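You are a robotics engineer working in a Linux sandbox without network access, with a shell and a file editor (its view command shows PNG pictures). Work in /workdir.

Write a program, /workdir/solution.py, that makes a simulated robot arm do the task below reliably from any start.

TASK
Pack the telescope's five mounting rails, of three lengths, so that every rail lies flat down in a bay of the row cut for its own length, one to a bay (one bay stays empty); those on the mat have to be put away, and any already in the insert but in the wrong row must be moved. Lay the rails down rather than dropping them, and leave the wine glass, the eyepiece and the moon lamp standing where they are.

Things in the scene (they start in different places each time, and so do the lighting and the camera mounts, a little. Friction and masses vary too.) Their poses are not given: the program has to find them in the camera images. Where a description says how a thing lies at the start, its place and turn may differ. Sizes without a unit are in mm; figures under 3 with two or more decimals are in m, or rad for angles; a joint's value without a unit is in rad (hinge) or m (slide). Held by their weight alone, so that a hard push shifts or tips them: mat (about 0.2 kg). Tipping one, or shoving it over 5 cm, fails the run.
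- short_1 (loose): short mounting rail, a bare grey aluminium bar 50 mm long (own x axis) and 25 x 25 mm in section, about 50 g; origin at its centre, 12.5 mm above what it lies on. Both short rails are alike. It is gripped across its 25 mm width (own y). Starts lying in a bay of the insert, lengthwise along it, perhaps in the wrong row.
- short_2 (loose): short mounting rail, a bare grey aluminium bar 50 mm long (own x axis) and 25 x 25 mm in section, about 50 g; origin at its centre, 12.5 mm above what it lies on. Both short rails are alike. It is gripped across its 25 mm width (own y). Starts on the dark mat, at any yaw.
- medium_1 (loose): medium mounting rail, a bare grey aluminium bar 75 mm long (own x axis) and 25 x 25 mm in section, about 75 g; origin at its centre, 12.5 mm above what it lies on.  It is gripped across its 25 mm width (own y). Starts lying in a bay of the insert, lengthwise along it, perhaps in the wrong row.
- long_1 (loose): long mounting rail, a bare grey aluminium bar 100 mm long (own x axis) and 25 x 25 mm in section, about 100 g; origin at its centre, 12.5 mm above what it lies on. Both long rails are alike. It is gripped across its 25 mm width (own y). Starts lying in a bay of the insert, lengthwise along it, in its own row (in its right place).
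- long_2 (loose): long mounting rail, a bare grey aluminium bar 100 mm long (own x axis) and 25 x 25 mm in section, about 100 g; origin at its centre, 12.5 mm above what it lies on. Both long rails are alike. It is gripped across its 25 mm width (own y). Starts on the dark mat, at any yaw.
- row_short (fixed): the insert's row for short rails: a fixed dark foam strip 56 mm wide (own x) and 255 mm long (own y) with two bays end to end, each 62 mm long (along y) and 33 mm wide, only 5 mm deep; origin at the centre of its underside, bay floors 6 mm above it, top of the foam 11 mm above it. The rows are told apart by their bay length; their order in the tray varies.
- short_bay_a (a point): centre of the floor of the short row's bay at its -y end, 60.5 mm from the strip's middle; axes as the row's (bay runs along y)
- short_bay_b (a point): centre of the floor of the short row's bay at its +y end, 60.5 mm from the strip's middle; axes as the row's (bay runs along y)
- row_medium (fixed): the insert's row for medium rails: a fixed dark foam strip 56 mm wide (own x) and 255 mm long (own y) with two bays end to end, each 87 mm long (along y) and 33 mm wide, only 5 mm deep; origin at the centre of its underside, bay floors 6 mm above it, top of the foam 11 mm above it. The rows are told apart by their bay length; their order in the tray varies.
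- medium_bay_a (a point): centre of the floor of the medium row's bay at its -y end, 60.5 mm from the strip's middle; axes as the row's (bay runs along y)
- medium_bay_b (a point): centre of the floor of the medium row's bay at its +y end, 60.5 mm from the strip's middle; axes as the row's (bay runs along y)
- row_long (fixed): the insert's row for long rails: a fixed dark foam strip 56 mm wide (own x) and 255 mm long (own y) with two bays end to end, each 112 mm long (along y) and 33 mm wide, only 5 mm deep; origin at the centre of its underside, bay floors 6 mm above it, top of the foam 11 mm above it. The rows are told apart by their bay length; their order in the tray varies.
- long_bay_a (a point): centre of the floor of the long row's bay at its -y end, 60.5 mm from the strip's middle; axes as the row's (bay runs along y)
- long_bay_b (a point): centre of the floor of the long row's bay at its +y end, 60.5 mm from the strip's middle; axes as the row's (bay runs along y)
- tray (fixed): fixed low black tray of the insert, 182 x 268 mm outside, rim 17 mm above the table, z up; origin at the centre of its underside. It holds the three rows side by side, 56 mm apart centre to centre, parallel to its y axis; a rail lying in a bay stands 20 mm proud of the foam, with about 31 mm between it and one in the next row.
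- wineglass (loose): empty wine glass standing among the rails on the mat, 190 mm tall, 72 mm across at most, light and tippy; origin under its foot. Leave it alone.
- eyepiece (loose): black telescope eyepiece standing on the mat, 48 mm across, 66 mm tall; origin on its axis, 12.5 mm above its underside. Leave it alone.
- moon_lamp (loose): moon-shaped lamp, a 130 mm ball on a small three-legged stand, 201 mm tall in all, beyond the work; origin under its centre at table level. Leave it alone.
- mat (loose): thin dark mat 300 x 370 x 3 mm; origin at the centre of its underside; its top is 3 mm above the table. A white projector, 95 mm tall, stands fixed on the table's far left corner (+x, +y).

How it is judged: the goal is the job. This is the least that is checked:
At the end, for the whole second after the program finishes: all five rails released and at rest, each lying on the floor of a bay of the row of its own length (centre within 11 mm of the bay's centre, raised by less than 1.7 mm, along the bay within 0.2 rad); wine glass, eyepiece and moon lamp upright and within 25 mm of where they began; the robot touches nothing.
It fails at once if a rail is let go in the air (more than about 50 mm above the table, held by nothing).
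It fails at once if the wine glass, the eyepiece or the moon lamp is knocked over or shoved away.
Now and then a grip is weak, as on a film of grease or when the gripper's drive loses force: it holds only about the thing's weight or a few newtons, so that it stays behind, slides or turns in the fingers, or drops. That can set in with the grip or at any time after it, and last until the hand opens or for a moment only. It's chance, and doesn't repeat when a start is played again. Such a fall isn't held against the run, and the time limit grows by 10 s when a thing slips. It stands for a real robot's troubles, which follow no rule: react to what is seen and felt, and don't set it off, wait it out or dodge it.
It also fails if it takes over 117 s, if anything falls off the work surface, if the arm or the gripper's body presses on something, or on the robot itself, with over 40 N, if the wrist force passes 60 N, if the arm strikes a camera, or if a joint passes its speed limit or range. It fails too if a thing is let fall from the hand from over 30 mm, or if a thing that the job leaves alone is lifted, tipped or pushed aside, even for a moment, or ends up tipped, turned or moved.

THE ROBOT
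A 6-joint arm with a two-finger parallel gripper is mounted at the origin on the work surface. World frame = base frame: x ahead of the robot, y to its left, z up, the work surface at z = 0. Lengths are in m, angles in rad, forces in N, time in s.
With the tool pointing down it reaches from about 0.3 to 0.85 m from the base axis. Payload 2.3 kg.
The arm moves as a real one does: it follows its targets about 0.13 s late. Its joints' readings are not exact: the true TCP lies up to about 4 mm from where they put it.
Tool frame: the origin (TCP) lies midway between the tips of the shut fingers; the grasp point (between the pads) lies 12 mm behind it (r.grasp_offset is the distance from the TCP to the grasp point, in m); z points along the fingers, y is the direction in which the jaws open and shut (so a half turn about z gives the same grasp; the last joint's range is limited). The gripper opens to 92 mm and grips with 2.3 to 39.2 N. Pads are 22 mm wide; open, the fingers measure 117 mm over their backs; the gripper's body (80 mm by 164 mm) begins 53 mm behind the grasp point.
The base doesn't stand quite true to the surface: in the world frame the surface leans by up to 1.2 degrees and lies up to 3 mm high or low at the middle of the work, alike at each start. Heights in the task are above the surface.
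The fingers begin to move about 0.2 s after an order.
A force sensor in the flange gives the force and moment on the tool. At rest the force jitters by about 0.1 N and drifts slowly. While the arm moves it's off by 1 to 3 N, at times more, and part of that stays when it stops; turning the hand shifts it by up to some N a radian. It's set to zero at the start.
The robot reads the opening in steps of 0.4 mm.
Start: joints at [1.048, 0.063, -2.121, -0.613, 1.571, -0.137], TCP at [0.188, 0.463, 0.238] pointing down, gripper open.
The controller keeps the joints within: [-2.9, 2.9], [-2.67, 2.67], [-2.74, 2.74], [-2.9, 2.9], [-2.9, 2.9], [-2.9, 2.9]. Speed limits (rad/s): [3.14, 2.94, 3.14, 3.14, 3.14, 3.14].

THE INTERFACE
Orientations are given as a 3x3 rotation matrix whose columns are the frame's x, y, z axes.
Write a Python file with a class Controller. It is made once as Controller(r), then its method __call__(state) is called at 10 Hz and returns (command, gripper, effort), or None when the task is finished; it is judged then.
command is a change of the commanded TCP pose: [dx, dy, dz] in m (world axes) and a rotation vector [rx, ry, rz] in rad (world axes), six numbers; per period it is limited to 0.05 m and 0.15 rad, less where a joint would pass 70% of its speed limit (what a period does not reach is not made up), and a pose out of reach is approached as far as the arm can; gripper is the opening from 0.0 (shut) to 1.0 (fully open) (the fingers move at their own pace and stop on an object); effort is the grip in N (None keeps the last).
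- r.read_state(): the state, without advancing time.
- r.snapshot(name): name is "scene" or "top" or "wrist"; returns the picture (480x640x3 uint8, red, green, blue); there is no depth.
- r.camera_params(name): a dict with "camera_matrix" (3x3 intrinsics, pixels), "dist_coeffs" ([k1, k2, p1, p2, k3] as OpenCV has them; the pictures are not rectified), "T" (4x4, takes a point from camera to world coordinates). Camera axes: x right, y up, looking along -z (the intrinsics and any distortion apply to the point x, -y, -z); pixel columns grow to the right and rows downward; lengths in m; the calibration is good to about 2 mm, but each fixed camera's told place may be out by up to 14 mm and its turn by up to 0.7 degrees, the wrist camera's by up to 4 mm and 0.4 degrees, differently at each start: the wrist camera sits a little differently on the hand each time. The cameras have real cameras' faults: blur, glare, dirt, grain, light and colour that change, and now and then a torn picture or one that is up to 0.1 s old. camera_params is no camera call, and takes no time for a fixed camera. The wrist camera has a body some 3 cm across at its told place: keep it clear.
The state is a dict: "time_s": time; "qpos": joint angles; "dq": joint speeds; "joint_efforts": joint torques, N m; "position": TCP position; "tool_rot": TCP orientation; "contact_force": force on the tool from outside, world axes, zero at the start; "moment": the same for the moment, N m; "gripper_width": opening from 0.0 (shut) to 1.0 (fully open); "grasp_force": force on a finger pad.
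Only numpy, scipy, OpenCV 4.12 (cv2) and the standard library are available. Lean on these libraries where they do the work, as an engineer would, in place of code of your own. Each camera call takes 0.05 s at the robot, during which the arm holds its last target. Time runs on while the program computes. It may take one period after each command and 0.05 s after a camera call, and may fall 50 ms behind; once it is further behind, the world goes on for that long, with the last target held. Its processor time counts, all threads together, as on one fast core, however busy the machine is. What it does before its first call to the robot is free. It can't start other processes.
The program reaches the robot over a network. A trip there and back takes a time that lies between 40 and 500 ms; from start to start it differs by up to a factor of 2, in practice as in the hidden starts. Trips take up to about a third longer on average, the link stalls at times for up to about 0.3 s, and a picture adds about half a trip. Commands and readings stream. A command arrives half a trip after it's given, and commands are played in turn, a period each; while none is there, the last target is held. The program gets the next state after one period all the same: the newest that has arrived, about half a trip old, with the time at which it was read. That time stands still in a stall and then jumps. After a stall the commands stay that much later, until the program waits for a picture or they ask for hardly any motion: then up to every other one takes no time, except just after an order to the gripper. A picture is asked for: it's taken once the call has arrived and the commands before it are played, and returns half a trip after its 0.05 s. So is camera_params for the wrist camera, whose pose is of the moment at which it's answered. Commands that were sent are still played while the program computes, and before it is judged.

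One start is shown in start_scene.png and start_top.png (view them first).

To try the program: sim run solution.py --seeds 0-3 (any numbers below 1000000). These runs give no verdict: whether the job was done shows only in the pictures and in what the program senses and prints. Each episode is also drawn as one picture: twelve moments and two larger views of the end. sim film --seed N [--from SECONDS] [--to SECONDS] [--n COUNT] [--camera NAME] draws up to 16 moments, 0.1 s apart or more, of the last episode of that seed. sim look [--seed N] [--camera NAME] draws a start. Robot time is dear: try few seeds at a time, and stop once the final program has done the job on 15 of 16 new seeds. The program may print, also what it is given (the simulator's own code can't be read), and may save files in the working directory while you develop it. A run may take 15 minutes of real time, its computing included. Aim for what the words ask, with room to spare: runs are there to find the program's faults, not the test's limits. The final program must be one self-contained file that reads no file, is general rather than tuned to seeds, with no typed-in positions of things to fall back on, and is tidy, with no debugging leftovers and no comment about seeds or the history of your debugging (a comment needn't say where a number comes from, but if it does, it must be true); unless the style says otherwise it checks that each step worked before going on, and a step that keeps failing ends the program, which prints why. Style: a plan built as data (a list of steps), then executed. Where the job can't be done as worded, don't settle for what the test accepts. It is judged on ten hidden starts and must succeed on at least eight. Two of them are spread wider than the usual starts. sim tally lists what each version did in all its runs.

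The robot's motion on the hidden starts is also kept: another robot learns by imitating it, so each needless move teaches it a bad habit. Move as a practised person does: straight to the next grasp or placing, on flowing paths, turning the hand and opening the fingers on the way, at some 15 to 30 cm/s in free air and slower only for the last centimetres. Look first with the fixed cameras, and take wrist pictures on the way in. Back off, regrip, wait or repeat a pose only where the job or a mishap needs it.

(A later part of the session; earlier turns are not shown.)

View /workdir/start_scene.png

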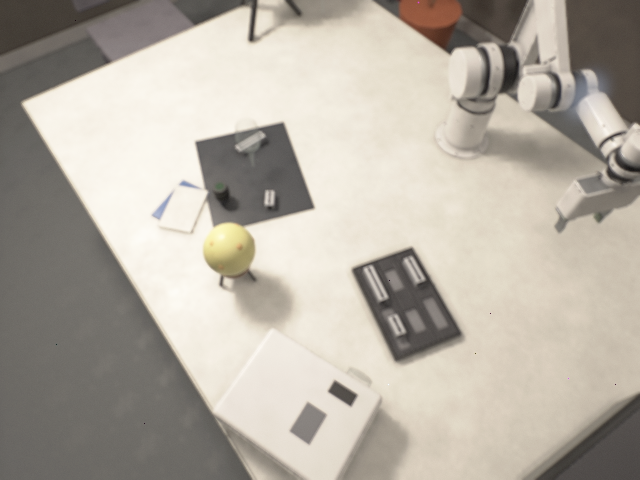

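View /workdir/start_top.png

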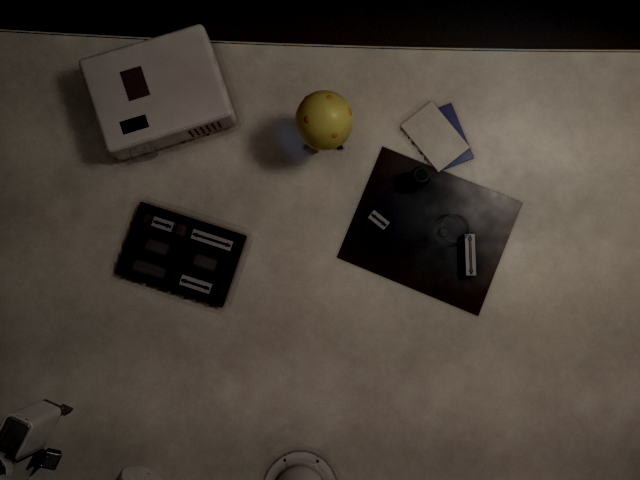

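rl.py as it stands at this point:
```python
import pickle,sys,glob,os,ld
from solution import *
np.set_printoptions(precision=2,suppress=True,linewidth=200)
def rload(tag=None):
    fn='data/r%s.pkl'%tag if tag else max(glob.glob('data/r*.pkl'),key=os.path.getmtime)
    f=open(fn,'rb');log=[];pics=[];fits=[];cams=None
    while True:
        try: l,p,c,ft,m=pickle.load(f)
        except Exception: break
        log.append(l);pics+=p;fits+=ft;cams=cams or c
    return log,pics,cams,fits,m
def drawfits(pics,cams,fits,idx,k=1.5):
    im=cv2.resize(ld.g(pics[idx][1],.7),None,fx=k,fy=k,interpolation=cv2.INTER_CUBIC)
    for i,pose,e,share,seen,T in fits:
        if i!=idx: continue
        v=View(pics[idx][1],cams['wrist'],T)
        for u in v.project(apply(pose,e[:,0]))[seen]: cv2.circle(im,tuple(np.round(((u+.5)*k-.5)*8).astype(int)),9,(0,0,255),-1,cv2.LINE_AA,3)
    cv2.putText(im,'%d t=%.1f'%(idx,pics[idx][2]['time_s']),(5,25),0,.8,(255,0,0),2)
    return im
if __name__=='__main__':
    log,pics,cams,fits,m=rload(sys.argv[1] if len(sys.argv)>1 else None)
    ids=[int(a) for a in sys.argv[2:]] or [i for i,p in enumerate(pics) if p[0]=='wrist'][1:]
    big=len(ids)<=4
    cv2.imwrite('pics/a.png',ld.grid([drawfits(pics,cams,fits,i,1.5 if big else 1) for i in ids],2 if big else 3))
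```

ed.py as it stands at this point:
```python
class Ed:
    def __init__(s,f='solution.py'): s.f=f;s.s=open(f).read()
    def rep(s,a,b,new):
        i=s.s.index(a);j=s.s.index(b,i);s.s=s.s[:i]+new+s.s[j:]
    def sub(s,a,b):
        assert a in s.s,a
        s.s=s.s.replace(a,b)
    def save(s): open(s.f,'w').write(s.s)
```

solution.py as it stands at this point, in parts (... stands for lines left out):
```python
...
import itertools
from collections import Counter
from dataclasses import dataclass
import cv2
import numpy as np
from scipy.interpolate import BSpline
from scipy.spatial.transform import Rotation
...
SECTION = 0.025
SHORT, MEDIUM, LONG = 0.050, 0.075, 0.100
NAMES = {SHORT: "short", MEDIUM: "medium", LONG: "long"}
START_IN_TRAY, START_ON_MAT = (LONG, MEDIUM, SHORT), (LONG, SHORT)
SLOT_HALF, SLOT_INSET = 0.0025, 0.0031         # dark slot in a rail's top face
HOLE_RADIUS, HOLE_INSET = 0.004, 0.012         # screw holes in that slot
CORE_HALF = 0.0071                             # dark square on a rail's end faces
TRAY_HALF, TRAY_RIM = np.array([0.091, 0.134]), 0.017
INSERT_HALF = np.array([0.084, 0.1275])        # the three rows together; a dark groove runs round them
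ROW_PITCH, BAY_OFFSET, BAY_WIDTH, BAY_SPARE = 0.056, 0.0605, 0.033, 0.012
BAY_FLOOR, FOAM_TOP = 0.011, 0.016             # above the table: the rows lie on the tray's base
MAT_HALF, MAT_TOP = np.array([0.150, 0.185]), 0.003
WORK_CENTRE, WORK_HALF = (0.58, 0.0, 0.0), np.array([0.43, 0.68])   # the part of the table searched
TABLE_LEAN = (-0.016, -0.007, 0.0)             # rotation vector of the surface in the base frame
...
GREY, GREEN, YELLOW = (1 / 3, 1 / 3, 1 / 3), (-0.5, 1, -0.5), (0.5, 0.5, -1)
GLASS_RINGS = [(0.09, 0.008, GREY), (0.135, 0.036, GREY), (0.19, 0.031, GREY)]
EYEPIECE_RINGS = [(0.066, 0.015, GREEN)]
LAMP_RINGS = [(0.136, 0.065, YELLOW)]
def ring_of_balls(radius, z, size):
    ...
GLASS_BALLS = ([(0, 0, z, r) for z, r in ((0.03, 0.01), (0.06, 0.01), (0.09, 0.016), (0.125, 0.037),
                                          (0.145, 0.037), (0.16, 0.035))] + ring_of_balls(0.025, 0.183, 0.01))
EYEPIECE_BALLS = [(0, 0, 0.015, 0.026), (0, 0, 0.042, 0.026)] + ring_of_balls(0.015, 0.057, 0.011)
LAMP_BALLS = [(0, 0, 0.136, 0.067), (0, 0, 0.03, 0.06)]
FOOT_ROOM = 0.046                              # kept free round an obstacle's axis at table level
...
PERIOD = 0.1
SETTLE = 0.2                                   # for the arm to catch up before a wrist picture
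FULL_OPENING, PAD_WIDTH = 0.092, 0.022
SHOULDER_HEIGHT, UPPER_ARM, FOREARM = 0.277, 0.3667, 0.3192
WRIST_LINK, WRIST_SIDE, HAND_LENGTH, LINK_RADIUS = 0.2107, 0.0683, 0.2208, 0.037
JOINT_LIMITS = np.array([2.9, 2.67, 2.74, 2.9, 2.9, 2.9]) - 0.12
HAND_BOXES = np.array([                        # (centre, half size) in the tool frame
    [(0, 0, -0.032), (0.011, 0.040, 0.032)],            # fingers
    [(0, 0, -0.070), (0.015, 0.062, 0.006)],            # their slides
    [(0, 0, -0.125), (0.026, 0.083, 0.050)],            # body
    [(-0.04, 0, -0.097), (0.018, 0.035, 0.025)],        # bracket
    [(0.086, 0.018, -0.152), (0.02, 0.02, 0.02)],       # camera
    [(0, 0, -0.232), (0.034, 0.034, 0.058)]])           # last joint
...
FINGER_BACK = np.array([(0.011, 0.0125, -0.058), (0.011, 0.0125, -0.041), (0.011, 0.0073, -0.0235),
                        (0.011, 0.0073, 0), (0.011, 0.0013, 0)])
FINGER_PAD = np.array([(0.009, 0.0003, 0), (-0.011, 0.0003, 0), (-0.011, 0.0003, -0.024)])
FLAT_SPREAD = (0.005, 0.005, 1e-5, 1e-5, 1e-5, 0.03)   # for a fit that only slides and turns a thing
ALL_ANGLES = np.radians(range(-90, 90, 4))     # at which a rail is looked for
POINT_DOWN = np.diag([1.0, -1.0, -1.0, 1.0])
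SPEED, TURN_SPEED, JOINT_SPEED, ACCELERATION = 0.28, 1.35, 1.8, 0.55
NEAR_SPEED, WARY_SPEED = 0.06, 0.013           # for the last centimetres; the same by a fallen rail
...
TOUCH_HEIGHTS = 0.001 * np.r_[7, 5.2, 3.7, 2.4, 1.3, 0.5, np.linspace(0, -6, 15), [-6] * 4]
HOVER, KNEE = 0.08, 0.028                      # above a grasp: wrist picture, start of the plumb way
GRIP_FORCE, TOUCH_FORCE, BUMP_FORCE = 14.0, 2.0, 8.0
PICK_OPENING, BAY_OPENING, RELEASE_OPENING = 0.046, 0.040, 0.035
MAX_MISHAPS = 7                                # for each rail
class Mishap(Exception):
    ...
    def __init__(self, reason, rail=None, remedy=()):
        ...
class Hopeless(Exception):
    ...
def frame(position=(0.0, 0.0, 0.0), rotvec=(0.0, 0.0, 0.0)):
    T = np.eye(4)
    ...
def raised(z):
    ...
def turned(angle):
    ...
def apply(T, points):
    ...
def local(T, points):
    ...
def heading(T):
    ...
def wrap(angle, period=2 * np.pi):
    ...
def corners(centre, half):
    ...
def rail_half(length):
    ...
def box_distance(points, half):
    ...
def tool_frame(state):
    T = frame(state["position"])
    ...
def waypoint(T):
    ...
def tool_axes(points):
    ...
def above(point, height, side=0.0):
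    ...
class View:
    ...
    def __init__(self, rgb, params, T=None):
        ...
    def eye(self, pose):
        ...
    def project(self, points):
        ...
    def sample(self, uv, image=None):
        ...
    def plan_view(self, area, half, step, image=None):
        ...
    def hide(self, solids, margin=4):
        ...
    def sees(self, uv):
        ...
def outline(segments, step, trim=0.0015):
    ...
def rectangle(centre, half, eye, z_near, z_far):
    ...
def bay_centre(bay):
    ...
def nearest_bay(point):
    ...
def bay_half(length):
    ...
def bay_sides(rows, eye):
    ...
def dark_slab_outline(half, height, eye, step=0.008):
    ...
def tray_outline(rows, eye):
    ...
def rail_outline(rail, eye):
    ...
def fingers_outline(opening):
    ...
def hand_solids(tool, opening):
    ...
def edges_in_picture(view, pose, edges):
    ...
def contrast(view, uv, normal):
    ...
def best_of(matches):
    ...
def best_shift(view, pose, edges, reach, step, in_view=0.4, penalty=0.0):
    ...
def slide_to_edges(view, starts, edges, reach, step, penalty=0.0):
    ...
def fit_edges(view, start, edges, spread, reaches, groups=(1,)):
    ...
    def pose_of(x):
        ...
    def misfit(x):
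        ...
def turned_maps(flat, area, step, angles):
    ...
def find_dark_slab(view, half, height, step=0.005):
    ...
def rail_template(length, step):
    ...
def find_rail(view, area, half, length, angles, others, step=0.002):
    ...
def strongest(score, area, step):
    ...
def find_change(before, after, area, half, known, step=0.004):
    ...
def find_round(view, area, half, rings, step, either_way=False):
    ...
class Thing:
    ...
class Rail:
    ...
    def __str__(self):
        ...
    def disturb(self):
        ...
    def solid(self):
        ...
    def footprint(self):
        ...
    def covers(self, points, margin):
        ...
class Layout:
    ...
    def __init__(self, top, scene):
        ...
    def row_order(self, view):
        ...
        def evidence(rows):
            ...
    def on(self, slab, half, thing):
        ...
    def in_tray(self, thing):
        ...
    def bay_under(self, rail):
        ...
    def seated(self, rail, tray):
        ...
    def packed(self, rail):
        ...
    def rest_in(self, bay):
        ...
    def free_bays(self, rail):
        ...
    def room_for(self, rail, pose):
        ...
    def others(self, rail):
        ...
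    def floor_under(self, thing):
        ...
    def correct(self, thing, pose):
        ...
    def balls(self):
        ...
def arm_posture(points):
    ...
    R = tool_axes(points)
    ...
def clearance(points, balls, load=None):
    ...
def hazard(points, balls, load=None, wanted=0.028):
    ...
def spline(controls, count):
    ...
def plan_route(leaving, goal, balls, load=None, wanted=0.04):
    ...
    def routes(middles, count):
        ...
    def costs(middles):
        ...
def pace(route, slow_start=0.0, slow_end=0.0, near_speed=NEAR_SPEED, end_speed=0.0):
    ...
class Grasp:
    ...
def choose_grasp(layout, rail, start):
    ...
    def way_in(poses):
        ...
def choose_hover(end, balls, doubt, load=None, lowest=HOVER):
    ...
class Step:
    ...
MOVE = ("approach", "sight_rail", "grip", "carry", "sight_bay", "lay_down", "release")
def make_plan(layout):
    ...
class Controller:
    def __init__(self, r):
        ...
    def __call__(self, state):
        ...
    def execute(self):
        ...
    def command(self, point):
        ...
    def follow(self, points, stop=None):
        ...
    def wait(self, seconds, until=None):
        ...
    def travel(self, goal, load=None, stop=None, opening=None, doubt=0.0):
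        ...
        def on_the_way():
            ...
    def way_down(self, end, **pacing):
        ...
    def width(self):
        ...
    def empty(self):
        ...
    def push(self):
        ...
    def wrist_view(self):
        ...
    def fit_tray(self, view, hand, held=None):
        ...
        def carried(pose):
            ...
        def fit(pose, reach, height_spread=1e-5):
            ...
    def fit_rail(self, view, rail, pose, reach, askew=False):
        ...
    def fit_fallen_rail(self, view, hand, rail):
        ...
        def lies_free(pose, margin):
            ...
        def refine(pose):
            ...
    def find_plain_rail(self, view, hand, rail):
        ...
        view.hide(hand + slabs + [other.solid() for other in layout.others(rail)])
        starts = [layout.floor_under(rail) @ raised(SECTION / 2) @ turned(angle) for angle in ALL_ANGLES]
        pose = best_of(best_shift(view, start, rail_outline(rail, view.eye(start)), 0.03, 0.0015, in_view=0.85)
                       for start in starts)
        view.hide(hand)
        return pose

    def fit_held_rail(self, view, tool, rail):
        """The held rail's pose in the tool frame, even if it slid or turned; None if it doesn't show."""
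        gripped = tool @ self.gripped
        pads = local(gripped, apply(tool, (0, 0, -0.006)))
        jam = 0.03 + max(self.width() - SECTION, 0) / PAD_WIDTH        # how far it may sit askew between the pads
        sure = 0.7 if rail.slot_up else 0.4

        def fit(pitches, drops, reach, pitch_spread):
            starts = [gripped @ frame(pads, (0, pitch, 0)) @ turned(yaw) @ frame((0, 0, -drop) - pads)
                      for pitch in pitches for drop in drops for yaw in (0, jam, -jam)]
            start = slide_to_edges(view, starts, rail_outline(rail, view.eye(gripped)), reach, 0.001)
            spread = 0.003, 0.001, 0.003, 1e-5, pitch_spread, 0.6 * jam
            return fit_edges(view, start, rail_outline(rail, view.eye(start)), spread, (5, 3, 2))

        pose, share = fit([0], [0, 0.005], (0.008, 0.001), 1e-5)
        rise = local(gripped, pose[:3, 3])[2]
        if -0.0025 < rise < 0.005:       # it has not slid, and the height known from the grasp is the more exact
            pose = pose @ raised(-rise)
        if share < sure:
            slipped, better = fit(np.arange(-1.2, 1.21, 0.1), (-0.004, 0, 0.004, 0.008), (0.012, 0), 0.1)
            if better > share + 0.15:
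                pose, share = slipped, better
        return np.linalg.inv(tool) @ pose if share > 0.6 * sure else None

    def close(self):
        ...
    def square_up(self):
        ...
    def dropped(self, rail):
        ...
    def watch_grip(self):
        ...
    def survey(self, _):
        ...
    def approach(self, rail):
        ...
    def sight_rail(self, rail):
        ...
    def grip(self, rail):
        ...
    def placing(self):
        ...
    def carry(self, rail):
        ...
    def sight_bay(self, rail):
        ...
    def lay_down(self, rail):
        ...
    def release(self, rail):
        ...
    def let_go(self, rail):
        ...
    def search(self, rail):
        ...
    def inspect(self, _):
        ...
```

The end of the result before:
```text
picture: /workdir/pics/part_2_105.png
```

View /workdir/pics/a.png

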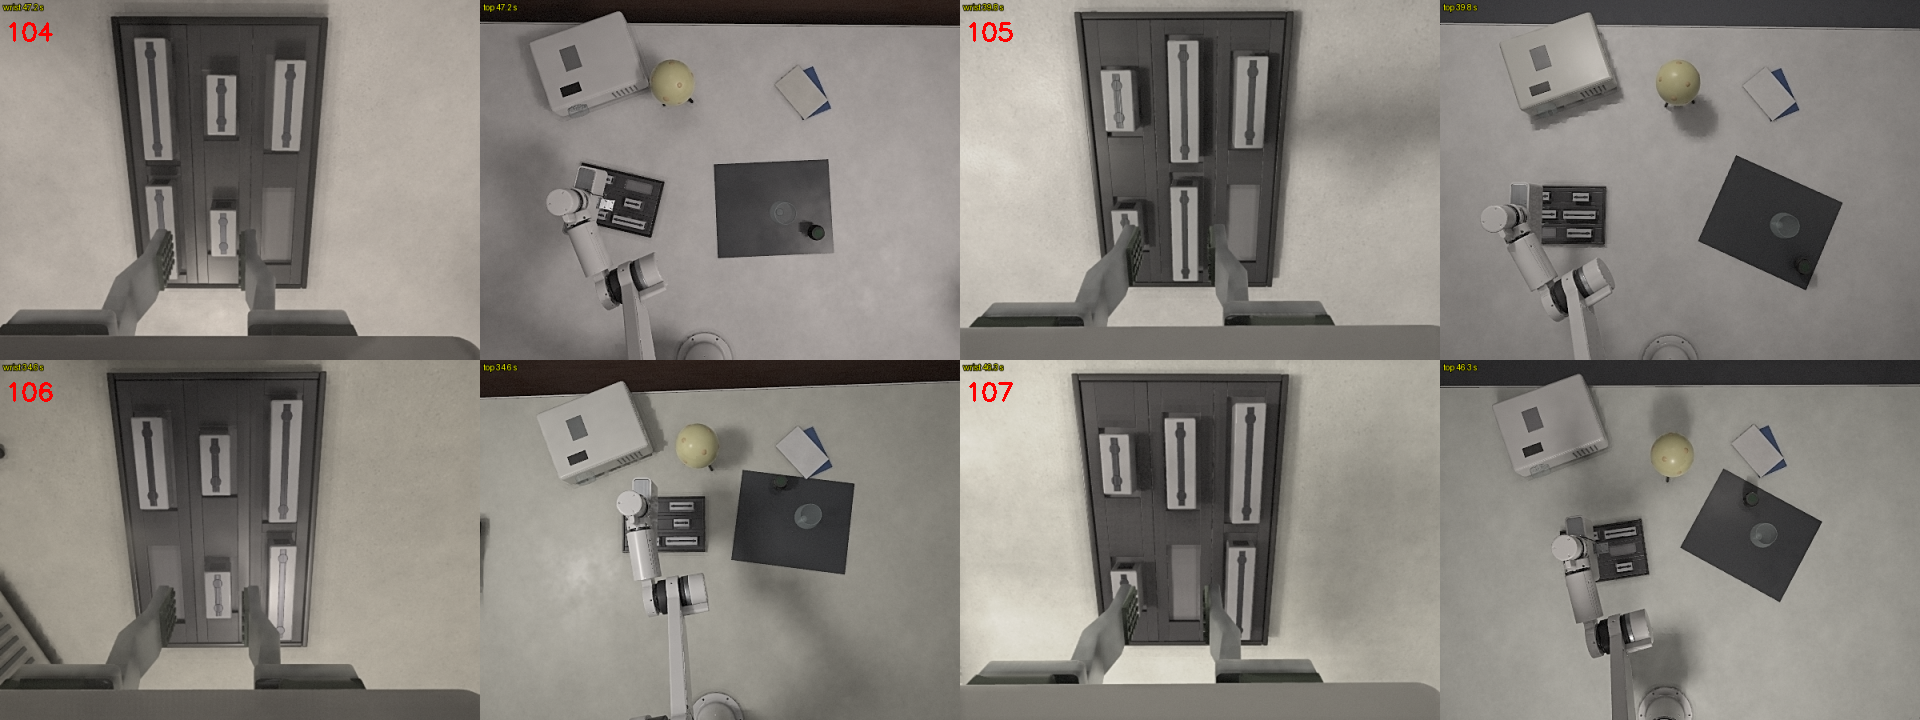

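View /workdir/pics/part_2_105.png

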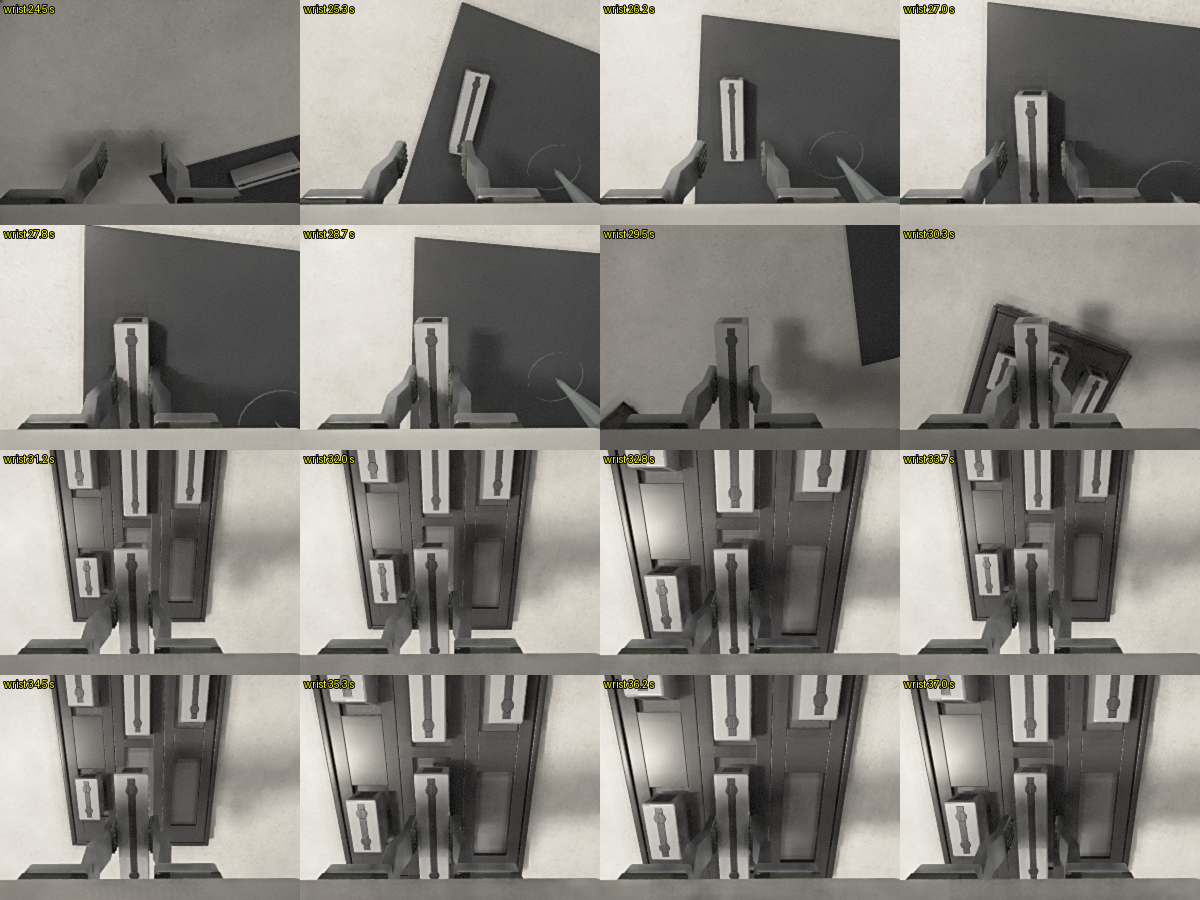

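```bash
cd /workdir && cat > h1.py <<'E'
from rl import *
H=[]
for fn in sorted(glob.glob('data/r*.pkl')):
    tag=fn[6:-4];log,pics,cams,fits,m=rload(tag);names=[l[3] for l in log]
    for j in range(1,len(log)):
        if names[j-1]=='grip' and names[j]=='carry':
            t=log[j][0]['time_s'];i=max(k for k,p in enumerate(pics) if p[2]['time_s']<t)
            rf=[f for f in fits if f[0]==i and np.abs(f[2][:,0,1]).max()<.02]
            if not rf or i+1>=len(pics) or pics[i+1][0]!='wrist' or not .023<pics[i+1][2]['gripper_width']*.092<.029: continue
            f=rf[-1];ln=round(2*np.abs(f[2][:,0,0]).max()/.025)*.025;tool=tool_frame(log[j][0]);P=f[1]
            if len(f[2])>0 and abs(f[2][:,0,2].min()+.0125)<1e-4: continue
            sk=wrap(np.arctan2(tool[1,1],tool[0,1])-np.pi/2-heading(P),np.pi)
            g=np.linalg.inv(tool)@P@turned(sk);g[1,3]=0
            k=next((k for k in range(j,len(log)) if names[k-1]=='lay_down' and names[k]!='lay_down' and log[k][0]['time_s']>t),None)
            H.append(dict(tag=tag,i=i+1,img=pics[i+1][1],st=pics[i+1][2],cam=cams['wrist'],m=m,g=g,ln=round(ln,3),sk=sk))
pickle.dump(H,open('data/held.p','wb'));print(len(H))
E
python3 h1.py; cat > h2.py <<'E'
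from rl import *
import solution
H=pickle.load(open('data/held.p','rb'))
fe=solution.fit_edges;rec=[]
def f(*a,**k):
    r=fe(*a,**k);rec.append(r);return r
solution.fit_edges=f
rows=[]
for h in H:
    tool=tool_frame(h['st']);v=View(h['img'],h['cam'],tool@h['m']);C=Controller.__new__(Controller);C.state=h['st'];C.gripped=h['g'];C.snags=Counter()
    v.hide(hand_solids(tool,C.width()),margin=2);rec.clear()
    p=C.fit_held_rail(v,tool,Rail(None,h['ln']));G=tool@h['g']
    rows.append((h['ln'],'%s %2d L%3.0f sk %5.2f lean %3.0f'%(h['tag'],h['i'],h['ln']*1e3,h['sk'],np.degrees(np.arcsin(-h['g'][0,2]))),[(np.round(local(G,q[:3,3])[[0,2]]*1e3,1).tolist(),round(float(s),2)) for q,s in rec],None if p is None else np.round(local(h['g'],p[:3,3])[[0,2]]*1e3,1)))
for r in sorted(rows,key=lambda r:r[0]): print(*r[1:])
E
python3 h2.py
```

```text
74
16521  5 L 50 sk  0.00 lean  -0 [([-0.8, -0.5], 0.91)] [-0.8 -0. ]
16521  9 L 50 sk  0.01 lean  -0 [([-0.2, 0.6], 0.85)] [-0.2 -0. ]
16573  4 L 50 sk  0.00 lean  -0 [([-0.1, -0.0], 0.8)] [-0.1  0. ]
16573  8 L 50 sk -0.00 lean -30 [([0.5, -1.8], 0.82)] [0.5 0. ]
16606  4 L 50 sk  0.00 lean  -0 [([-0.7, -1.1], 0.87)] [-0.7  0. ]
16606  6 L 50 sk  0.00 lean  -0 [([-0.5, -0.3], 0.8)] [-0.5  0. ]
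16714  6 L 50 sk  0.00 lean  -0 [([-0.6, -0.3], 0.78)] [-0.6  0. ]
16714  8 L 50 sk  0.00 lean  30 [([-1.2, -0.5], 0.78)] [-1.2 -0. ]
16715  4 L 50 sk -0.00 lean  -0 [([-0.8, -0.7], 0.86)] [-0.8  0. ]
16715  8 L 50 sk -0.00 lean  -0 [([-1.2, 0.4], 0.88)] [-1.2 -0. ]
16850  6 L 50 sk  0.00 lean  -0 [([1.0, 2.1], 0.89)] [ 1. -0.]
16850  8 L 50 sk -0.00 lean -30 [([0.7, -1.1], 0.87)] [ 0.7 -0. ]
16858  4 L 50 sk  0.00 lean  -0 [([-0.9, -1.5], 0.86)] [-0.9  0. ]
16858  7 L 50 sk  0.48 lean  40 [([2.1, 0.5], 0.99)] [ 2.1 -0. ]
17063  4 L 50 sk  0.00 lean  -0 [([-0.0, 1.4], 0.93)] [-0.  0.]
17063  8 L 50 sk -0.48 lean -40 [([9.4, -1.7], 0.95)] [9.4 0. ]
17093  4 L 50 sk  0.00 lean  -0 [([-1.1, -1.3], 0.91)] [-1.1  0. ]
17093  7 L 50 sk  0.00 lean  10 [([-2.0, 1.3], 0.9)] [-2. -0.]
17146  4 L 50 sk -0.00 lean  -0 [([-0.5, -1.7], 0.85)] [-0.5  0. ]
17146 12 L 50 sk -0.00 lean -20 [([-0.0, -1.1], 0.89)] [-0.  0.]
17153  4 L 50 sk  0.00 lean  -0 [([-1.1, 0.1], 1.0)] [-1.1 -0. ]
17153  6 L 50 sk  0.00 lean  10 [([0.5, -0.6], 0.79)] [0.5 0. ]
17171  4 L 50 sk  0.00 lean  -0 [([1.2, 3.8], 0.87)] [1.2 0. ]
17171  8 L 50 sk -0.00 lean -40 [([0.4, 1.3], 1.0)] [ 0.4 -0. ]
17245  8 L 50 sk  0.00 lean  -0 [([-3.0, -2.2], 0.92)] [-3.  0.]
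17245 10 L 50 sk -0.48 lean  -0 [([-0.9, 1.8], 0.86)] [-0.9  0. ]
17289  4 L 50 sk  0.00 lean  -0 [([-0.2, -0.1], 0.87)] [-0.2 -0. ]
17289  6 L 50 sk  0.00 lean  -0 [([0.2, 0.9], 0.83)] [ 0.2 -0. ]
17300  8 L 50 sk  0.00 lean  -0 [([-0.0, -1.0], 0.85)] [-0.  0.]
17300 12 L 50 sk  0.00 lean  20 [([0.2, 0.0], 0.9)] [ 0.2 -0. ]
17330  4 L 50 sk  0.00 lean  -0 [([-0.0, 2.4], 0.89)] [-0. -0.]
17330 10 L 50 sk  0.00 lean  -0 [([0.7, 1.3], 0.92)] [0.7 0. ]
17394  6 L 50 sk  0.00 lean  -0 [([0.1, 1.6], 0.89)] [ 0.1 -0. ]
17394  8 L 50 sk -0.60 lean -40 [([-1.1, -2.7], 0.72)] [-1.1 -2.7]
17455  4 L 50 sk  0.00 lean  -0 [([0.7, 3.1], 0.89)] [ 0.7 -0. ]
17455  6 L 50 sk  0.68 lean  40 [([-3.8, 0.1], 0.39), ([-8.3, 3.4], 0.68)] [-8.3  3.4]
17498  4 L 50 sk  0.00 lean  -0 [([-0.1, 1.1], 0.87)] [-0.1  0. ]
17498  6 L 50 sk -0.00 lean  30 [([0.5, 0.5], 0.91)] [ 0.5 -0. ]
17662  4 L 50 sk  0.00 lean  -0 [([-0.2, -0.4], 0.82)] [-0.2 -0. ]
17662  8 L 50 sk -0.00 lean -40 [([2.4, -4.7], 0.9)] [ 2.4 -4.7]
1a 21 L 50 sk -0.68 lean -40 [([-8.6, 1.4], 0.75)] [-8.6 -0. ]
16573  6 L 75 sk  0.00 lean  -0 [([-2.2, -3.1], 0.89)] [-2.2 -3.1]
16714  4 L 75 sk  0.00 lean  -0 [([-0.6, 0.8], 0.85)] [-0.6  0. ]
16715  6 L 75 sk -0.00 lean  -0 [([-1.8, -0.3], 0.86)] [-1.8  0. ]
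16850  4 L 75 sk  0.00 lean  -0 [([0.1, 1.4], 0.89)] [ 0.1 -0. ]
17063  6 L 75 sk  0.00 lean  -0 [([-1.9, 0.2], 0.78)] [-1.9 -0. ]
17146  8 L 75 sk  0.00 lean  -0 [([-2.1, -1.4], 0.87)] [-2.1 -0. ]
17171  6 L 75 sk  0.00 lean  -0 [([-2.0, 2.1], 0.93)] [-2. -0.]
17245  4 L 75 sk  0.00 lean  -0 [([0.5, 1.9], 0.92)] [ 0.5 -0. ]
17300  4 L 75 sk -0.00 lean  -0 [([-0.0, -0.7], 0.83)] [-0.  0.]
17330  7 L 75 sk  0.00 lean  -0 [([-2.1, 1.0], 0.94)] [-2.1  0. ]
17394  4 L 75 sk -0.00 lean  -0 [([-0.8, -0.6], 0.89)] [-0.8 -0. ]
17662  6 L 75 sk -0.00 lean  -0 [([-0.6, -0.2], 0.86)] [-0.6 -0. ]
16521 13 L100 sk  0.00 lean  -0 [([0.1, 2.3], 0.86)] [0.1 0. ]
16573 10 L100 sk -0.00 lean  -0 [([-0.6, -1.4], 0.85)] [-0.6 -0. ]
16606  8 L100 sk -0.48 lean -40 [([1.3, 1.5], 0.99)] [1.3 0. ]
16714 10 L100 sk -0.00 lean  20 [([0.7, 2.4], 0.9)] [0.7 0. ]
16850 10 L100 sk  0.68 lean  40 [([1.3, 0.1], 0.78)] [ 1.3 -0. ]
16858 10 L100 sk -0.00 lean  -0 [([0.0, 3.6], 0.84)] [0. 0.]
17063 12 L100 sk -0.00 lean  -0 [([-1.7, -2.3], 0.93)] [-1.7  0. ]
17093 10 L100 sk -0.00 lean -20 [([-0.4, -1.4], 0.96)] [-0.4  0. ]
17146 16 L100 sk  0.00 lean  30 [([-1.8, -1.4], 0.89)] [-1.8 -0. ]
17153  8 L100 sk -0.00 lean  -0 [([-2.8, -1.7], 0.91)] [-2.8  0. ]
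17171 10 L100 sk -0.00 lean  -0 [([-2.3, -3.0], 0.76)] [-2.3 -3. ]
17245  6 L100 sk  0.00 lean  -0 [([-0.2, 3.0], 0.92)] [-0.2 -0. ]
17245 13 L100 sk -0.00 lean -20 [([0.8, 5.5], 1.0)] [0.8 5.5]
17289  8 L100 sk -0.00 lean -20 [([-2.6, 2.7], 0.95)] [-2.6 -0. ]
17300 16 L100 sk  0.68 lean -10 [([-1.5, 4.6], 0.91)] [-1.5 -0. ]
17330 13 L100 sk -0.00 lean  -0 [([-2.6, 0.3], 0.87)] [-2.6 -0. ]
17394 11 L100 sk -0.00 lean  -0 [([-0.1, -0.1], 0.78)] [-0.1 -0. ]
17455  8 L100 sk  0.00 lean  -0 [([-1.7, -1.9], 0.93)] [-1.7 -0. ]
17498  8 L100 sk  0.00 lean  40 [([-1.4, -0.3], 0.73)] [-1.4  0. ]
17662 10 L100 sk -0.00 lean  -0 [([-0.2, -3.1], 0.79)] [-0.2 -3.1]
1a 19 L100 sk -0.00 lean  -0 [([-0.0, 0.7], 0.92)] [-0.  0.]
```

```bash
cd /workdir && python3 - <<'E'
from ed import Ed
e=Ed()
e.rep("        def fit(pitches, drops, reach, pitch_spread):","        if share < sure:",'''        def fit(pitches, drops, reach, height_spread, pitch_spread=1e-5):
            starts = [gripped @ frame(pads, (0, pitch, 0)) @ turned(yaw) @ frame((0, 0, -drop) - pads)
                      for pitch in pitches for drop in drops for yaw in (0, jam, -jam)]
            start = slide_to_edges(view, starts, rail_outline(rail, view.eye(gripped)), reach, 0.001)
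            spread = 0.003, 0.001, height_spread, 1e-5, pitch_spread, 0.6 * jam
            return fit_edges(view, start, rail_outline(rail, view.eye(start)), spread, (5, 3, 2))

        pose, share = fit([0], [0, 0.005], (0.008, 0.001), 0.003)
        if local(gripped, pose[:3, 3])[2] > -0.005 and not self.snags[rail]:
            # It has not slid, and the height known from the grasp is the more exact.
            pose, share = fit([0], [0], (0.01, 0.001), 1e-5)
''')
e.sub("(0.012, 0), 0.1)","(0.012, 0), 0.003, 0.1)")
e.save()
E
python3 h2.py | awk '{print}' | cut -c1-150 | sed -n '1,200p' | awk 'NR%2==0 || /17245 13|17662  8|17455  6|17063  8|1a 21|17394  8|17171 10/'
```

```text
16521  9 L 50 sk  0.01 lean  -0 [([-0.2, 0.6], 0.85), ([0.1, 0.0], 0.85)] [0.1 0. ]
16573  8 L 50 sk -0.00 lean -30 [([0.5, -1.8], 0.82), ([0.4, -0.0], 0.82)] [ 0.4 -0. ]
16606  6 L 50 sk  0.00 lean  -0 [([-0.5, -0.3], 0.8), ([-0.7, -0.0], 0.8)] [-0.7 -0. ]
16714  8 L 50 sk  0.00 lean  30 [([-1.2, -0.5], 0.78), ([-2.0, -0.0], 0.79)] [-2. -0.]
16715  8 L 50 sk -0.00 lean  -0 [([-1.2, 0.4], 0.88), ([-1.4, 0.0], 0.86)] [-1.4  0. ]
16850  8 L 50 sk -0.00 lean -30 [([0.7, -1.1], 0.87), ([0.9, -0.0], 0.87)] [ 0.9 -0. ]
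16858  7 L 50 sk  0.48 lean  40 [([2.1, 0.5], 0.99), ([0.9, 0.0], 0.99)] [0.9 0. ]
17063  8 L 50 sk -0.48 lean -40 [([9.4, -1.7], 0.95), ([9.1, -0.0], 0.94)] [ 9.1 -0. ]
17093  7 L 50 sk  0.00 lean  10 [([-2.0, 1.3], 0.9), ([-1.1, 0.0], 0.84)] [-1.1  0. ]
17146 12 L 50 sk -0.00 lean -20 [([-0.0, -1.1], 0.89), ([0.1, -0.0], 0.93)] [ 0.1 -0. ]
17153  6 L 50 sk  0.00 lean  10 [([0.5, -0.6], 0.79), ([0.1, -0.0], 0.8)] [ 0.1 -0. ]
17171  8 L 50 sk -0.00 lean -40 [([0.4, 1.3], 1.0), ([0.8, 0.0], 1.0)] [0.8 0. ]
17245 10 L 50 sk -0.48 lean  -0 [([-0.9, 1.8], 0.86), ([-0.1, 0.0], 0.83)] [-0.1  0. ]
17289  6 L 50 sk  0.00 lean  -0 [([0.2, 0.9], 0.83), ([-0.3, 0.0], 0.82)] [-0.3  0. ]
17300 12 L 50 sk  0.00 lean  20 [([0.2, 0.0], 0.9), ([0.2, 0.0], 0.91)] [0.2 0. ]
17330 10 L 50 sk  0.00 lean  -0 [([0.7, 1.3], 0.92), ([0.2, 0.0], 0.9)] [0.2 0. ]
17394  8 L 50 sk -0.60 lean -40 [([-1.1, -2.7], 0.72), ([-0.2, -0.0], 0.64), ([-12.1, 0.7], 0.98)] [-12.1   0.7]
17455  6 L 50 sk  0.68 lean  40 [([-3.8, 0.1], 0.39), ([-4.1, -0.0], 0.37), ([-8.3, 3.4], 0.68)] [-8.3  3.4]
17498  6 L 50 sk -0.00 lean  30 [([0.5, 0.5], 0.91), ([-0.2, 0.0], 0.91)] [-0.2  0. ]
17662  8 L 50 sk -0.00 lean -40 [([2.4, -4.7], 0.9), ([0.9, -0.0], 0.81)] [ 0.9 -0. ]
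1a 21 L 50 sk -0.68 lean -40 [([-8.6, 1.4], 0.75), ([-10.9, -0.0], 0.7)] [-10.9  -0. ]
16573  6 L 75 sk  0.00 lean  -0 [([-2.2, -3.1], 0.89), ([-1.1, -0.0], 0.82)] [-1.1 -0. ]
16715  6 L 75 sk -0.00 lean  -0 [([-1.8, -0.3], 0.86), ([-1.7, -0.0], 0.87)] [-1.7 -0. ]
17063  6 L 75 sk  0.00 lean  -0 [([-1.9, 0.2], 0.78), ([-2.0, 0.0], 0.78)] [-2.  0.]
17171  6 L 75 sk  0.00 lean  -0 [([-2.0, 2.1], 0.93), ([-2.8, 0.0], 0.92)] [-2.8  0. ]
17300  4 L 75 sk -0.00 lean  -0 [([-0.0, -0.7], 0.83), ([0.2, -0.0], 0.83)] [ 0.2 -0. ]
17394  4 L 75 sk -0.00 lean  -0 [([-0.8, -0.6], 0.89), ([-0.5, 0.0], 0.89)] [-0.5  0. ]
16521 13 L100 sk  0.00 lean  -0 [([0.1, 2.3], 0.86), ([-0.5, 0.0], 0.87)] [-0.5  0. ]
16606  8 L100 sk -0.48 lean -40 [([1.3, 1.5], 0.99), ([0.6, 0.0], 0.97)] [0.6 0. ]
16850 10 L100 sk  0.68 lean  40 [([1.3, 0.1], 0.78), ([1.2, 0.0], 0.77)] [1.2 0. ]
17063 12 L100 sk -0.00 lean  -0 [([-1.7, -2.3], 0.93), ([-1.1, -0.0], 0.92)] [-1.1 -0. ]
17146 16 L100 sk  0.00 lean  30 [([-1.8, -1.4], 0.89), ([-3.4, -0.0], 0.86)] [-3.4 -0. ]
17171 10 L100 sk -0.00 lean  -0 [([-2.3, -3.0], 0.76), ([-1.5, -0.0], 0.76)] [-1.5 -0. ]
17245 13 L100 sk -0.00 lean -20 [([0.8, 5.5], 1.0), ([1.5, 0.0], 1.0)] [1.5 0. ]
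17300 16 L100 sk  0.68 lean -10 [([-1.5, 4.6], 0.91), ([-2.0, 0.0], 0.87)] [-2.  0.]
17394 11 L100 sk -0.00 lean  -0 [([-0.1, -0.1], 0.78), ([-0.3, 0.0], 0.69), ([-0.6, 0.6], 0.82)] [-0.3  0. ]
17498  8 L100 sk  0.00 lean  40 [([-1.4, -0.3], 0.73), ([-0.8, -0.0], 0.74)] [-0.8 -0. ]
1a 19 L100 sk -0.00 lean  -0 [([-0.0, 0.7], 0.92), ([-0.2, 0.0], 0.92)] [-0.2  0. ]
```

```bash
cd /workdir && python3 - <<'E'
from ed import Ed
e=Ed()
e.sub("def fit(pitches, drops, reach, height_spread, pitch_spread=1e-5):","def fit(pitches, drops, aside, height_spread, pitch_spread=1e-5):")
e.sub("rail_outline(rail, view.eye(gripped)), reach, 0.001)","rail_outline(rail, view.eye(gripped)), (0.016, aside), 0.001)")
e.sub("fit([0], [0, 0.005], (0.008, 0.001), 0.003)","fit([0], [0, 0.005], 0.001, 0.003)")
e.sub("fit([0], [0], (0.01, 0.001), 1e-5)","fit([0], [0], 0.001, 1e-5)")
e.sub("(0.012, 0), 0.003, 0.1)","0, 0.003, 0.1)")
e.save()
E
python3 h2.py | cut -c1-150 | awk '{n=split($0,a,"["); split(a[n],b," "); v=b[1]+0; if (v>2.5||v<-2.5|| $0 ~ /None/ || n>5) print}'; grep -n "def fit_held_rail" -A26 solution.py; md5sum solution.py; sim run solution.py --seeds 108-111
```

```text
17063  8 L 50 sk -0.48 lean -40 [([9.4, -1.7], 0.95), ([9.1, -0.0], 0.94)] [ 9.1 -0. ]
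17394  8 L 50 sk -0.60 lean -40 [([-12.5, -0.0], 0.98), ([-12.5, -0.0], 0.98)] [-12.5  -0. ]
17455  6 L 50 sk  0.68 lean  40 [([-11.3, 2.4], 0.68), ([-17.5, 0.0], 0.58), ([-8.3, 3.4], 0.68)] [-17.5   0. ]
1a 21 L 50 sk -0.68 lean -40 [([-14.8, -9.2], 0.88)] [-14.8  -9.2]
17171  6 L 75 sk  0.00 lean  -0 [([-2.0, 2.1], 0.93), ([-2.8, 0.0], 0.92)] [-2.8  0. ]
17146 16 L100 sk  0.00 lean  30 [([-1.8, -1.4], 0.89), ([-3.4, -0.0], 0.86)] [-3.4 -0. ]
17330 13 L100 sk -0.00 lean  -0 [([-2.6, 0.3], 0.87), ([-2.6, 0.0], 0.87)] [-2.6  0. ]
17394 11 L100 sk -0.00 lean  -0 [([-0.1, -0.1], 0.78), ([-0.3, 0.0], 0.69), ([-0.6, 0.6], 0.82)] [-0.3  0. ]
1031:    def fit_held_rail(self, view, tool, rail):
1032-        """The held rail's pose in the tool frame, even if it slid or turned; None if it doesn't show."""
1033-        gripped = tool @ self.gripped
1034-        pads = local(gripped, apply(tool, (0, 0, -0.006)))
1035-        jam = 0.03 + max(self.width() - SECTION, 0) / PAD_WIDTH        # how far it may sit askew between the pads
1036-        sure = 0.7 if rail.slot_up else 0.4
1037-
1038-        def fit(pitches, drops, aside, height_spread, pitch_spread=1e-5):
1039-            starts = [gripped @ frame(pads, (0, pitch, 0)) @ turned(yaw) @ frame((0, 0, -drop) - pads)
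1040-                      for pitch in pitches for drop in drops for yaw in (0, jam, -jam)]
1041-            start = slide_to_edges(view, starts, rail_outline(rail, view.eye(gripped)), (0.016, aside), 0.001)
1042-            spread = 0.003, 0.001, height_spread, 1e-5, pitch_spread, 0.6 * jam
1043-            return fit_edges(view, start, rail_outline(rail, view.eye(start)), spread, (5, 3, 2))
1044-
1045-        pose, share = fit([0], [0, 0.005], 0.001, 0.003)
1046-        if local(gripped, pose[:3, 3])[2] > -0.005 and not self.snags[rail]:
1047-            # It has not slid, and the height known from the grasp is the more exact.
1048-            pose, share = fit([0], [0], 0.001, 1e-5)
1049-        if share < sure:
1050-            slipped, better = fit(np.arange(-1.2, 1.21, 0.1), (-0.004, 0, 0.004, 0.008), 0, 0.003, 0.1)
1051-            if better > share + 0.15:
1052-                pose, share = slipped, better
1053-        return np.linalg.inv(tool) @ pose if share > 0.6 * sure else None
1054-
1055-    def close(self):
1056-        self.opening = 0.0
1057-        yield from self.wait(2.0, lambda: self.empty() or self.state["grasp_force"] > (
197a613d29a97179a0c4ff376b7064e2  solution.py
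seed 108: ran (49.74 s, 0.94 s of it while the program computed)
  peaks (forces smoothed over 0.04 s; joint_speed as a share of its limit): {'wrist_N': 16.57, 'joint_speed': 0.37}
  printed:
    All five rails lie in their bays.
seed 109: ran (38.46 s, 1.08 s of it while the program computed)
  peaks (forces smoothed over 0.04 s; joint_speed as a share of its limit): {'wrist_N': 13.22, 'joint_speed': 0.56}
  printed:
    All five rails lie in their bays.
seed 110: ran (37.03 s, 0.94 s of it while the program computed)
  peaks (forces smoothed over 0.04 s; joint_speed as a share of its limit): {'wrist_N': 9.21, 'joint_speed': 0.45}
  printed:
    All five rails lie in their bays.
seed 111: ran (45.2 s, 0.97 s of it while the program computed)
  peaks (forces smoothed over 0.04 s; joint_speed as a share of its limit): {'wrist_N': 22.02, 'joint_speed': 0.39}
  printed:
    All five rails lie in their bays.
seed 108 drawn, picture: /workdir/pics/film_89_108.png
seed 109 drawn, picture: /workdir/pics/film_89_109.png
seed 110 drawn, picture: /workdir/pics/film_89_110.png
seed 111 drawn, picture: /workdir/pics/film_89_111.png
4 run
```

```bash
cd /workdir && python3 - <<'E'
from ed import Ed
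e=Ed()
e.rep("        sure = 0.7 if rail.slot_up","    def close(self)",'''        sure = 0.78 if rail.slot_up else 0.45

        def fit(pitches, drops, height_spread, pitch_spread):
            starts = [gripped @ frame(pads, (0, pitch, 0)) @ turned(yaw) @ frame((0, 0, -drop) - pads)
                      for pitch in pitches for drop in drops for yaw in (0, jam, -jam)]
            start = slide_to_edges(view, starts, rail_outline(rail, view.eye(gripped)), (0.016, 0), 0.001)
            spread = 0.003, 0.001, height_spread, 1e-5, pitch_spread, 0.6 * jam
            return fit_edges(view, start, rail_outline(rail, view.eye(start)), spread, (5, 3, 2))

        # Unless it has slipped, the grasp tells its height and pitch more exactly than the picture.
        pose, share = fit([0], [0], 1e-5, 1e-5)
        if share < sure or self.snags[rail]:
            slipped, better = fit(np.arange(-1.2, 1.21, 0.1), (-0.004, 0, 0.004, 0.008), 0.003, 0.1)
            if better > share + (0.05 if self.snags[rail] else 0.14):
                pose, share = slipped, better
        return np.linalg.inv(tool) @ pose if share > 0.55 * sure else None

''')
e.save()
s=open('h2.py').read()
s=s.replace("rows=[]","rows=[];ims=[]").replace("    rows.append(","""    if len(rec)>1 and (rec[0][1]<.72):
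        for q,_ in rec:
            r=Rail(q,h['ln']);e=rail_outline(r,v.eye(q));im=cv2.resize(ld.g(h['img'],.7),None,fx=2,fy=2,interpolation=cv2.INTER_CUBIC);uv=v.project(apply(q,e[:,0]))
            for u in uv[v.sees(uv)]: cv2.circle(im,tuple(np.round(((u+.5)*2-.5)*8).astype(int)),10,(0,0,255),-1,cv2.LINE_AA,3)
            im=im[300:880,400:720].copy();cv2.putText(im,'%s %d %.2f'%(h['tag'],h['i'],_),(3,20),0,.7,(255,0,0),2);ims.append(im)
    rows.append(""")+"cv2.imwrite('pics/a.png',ld.grid(ims,6))\n"
open('h3.py','w').write(s)
E
python3 h3.py | cut -c1-150 | awk '{n=split($0,a,"["); split(a[n],b," "); v=b[1]+0; if (v>2.5||v<-2.5|| $0 ~ /None/ || n>4) print}'
```

View /workdir/pics/a.png

```text
16714  6 L 50 sk  0.00 lean  -0 [([-0.5, -0.0], 0.78), ([-0.6, -0.3], 0.78)] [-0.5 -0. ]
17063  8 L 50 sk -0.48 lean -40 [([9.1, -0.0], 0.94)] [ 9.1 -0. ]
17394  8 L 50 sk -0.60 lean -40 [([-12.5, -0.0], 0.98)] [-12.5  -0. ]
17455  6 L 50 sk  0.68 lean  40 [([-17.5, 0.0], 0.58), ([-8.3, 3.4], 0.68)] [-17.5   0. ]
1a 21 L 50 sk -0.68 lean -40 [([-10.9, -0.0], 0.69), ([-12.2, -3.7], 0.97)] [-12.2  -3.7]
17063  6 L 75 sk  0.00 lean  -0 [([-2.0, 0.0], 0.78), ([-2.1, 2.3], 0.92)] [-2.1  2.3]
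17171  6 L 75 sk  0.00 lean  -0 [([-2.8, 0.0], 0.92)] [-2.8  0. ]
16850 10 L100 sk  0.68 lean  40 [([1.2, 0.0], 0.77), ([0.4, -0.3], 0.78)] [1.2 0. ]
17146 16 L100 sk  0.00 lean  30 [([-3.4, -0.0], 0.86)] [-3.4 -0. ]
17171 10 L100 sk -0.00 lean  -0 [([-1.5, -0.0], 0.77), ([13.5, 16.1], 0.56)] [-1.5 -0. ]
17330 13 L100 sk -0.00 lean  -0 [([-2.6, 0.0], 0.87)] [-2.6  0. ]
17394 11 L100 sk -0.00 lean  -0 [([-0.3, 0.0], 0.69), ([-0.6, 0.6], 0.82)] [-0.3  0. ]
17498  8 L100 sk  0.00 lean  40 [([-0.8, -0.0], 0.74), ([-1.1, -0.2], 0.73)] [-0.8 -0. ]
17662 10 L100 sk -0.00 lean  -0 [([0.7, -0.0], 0.72), ([-2.0, 1.6], 0.78)] [ 0.7 -0. ]
```

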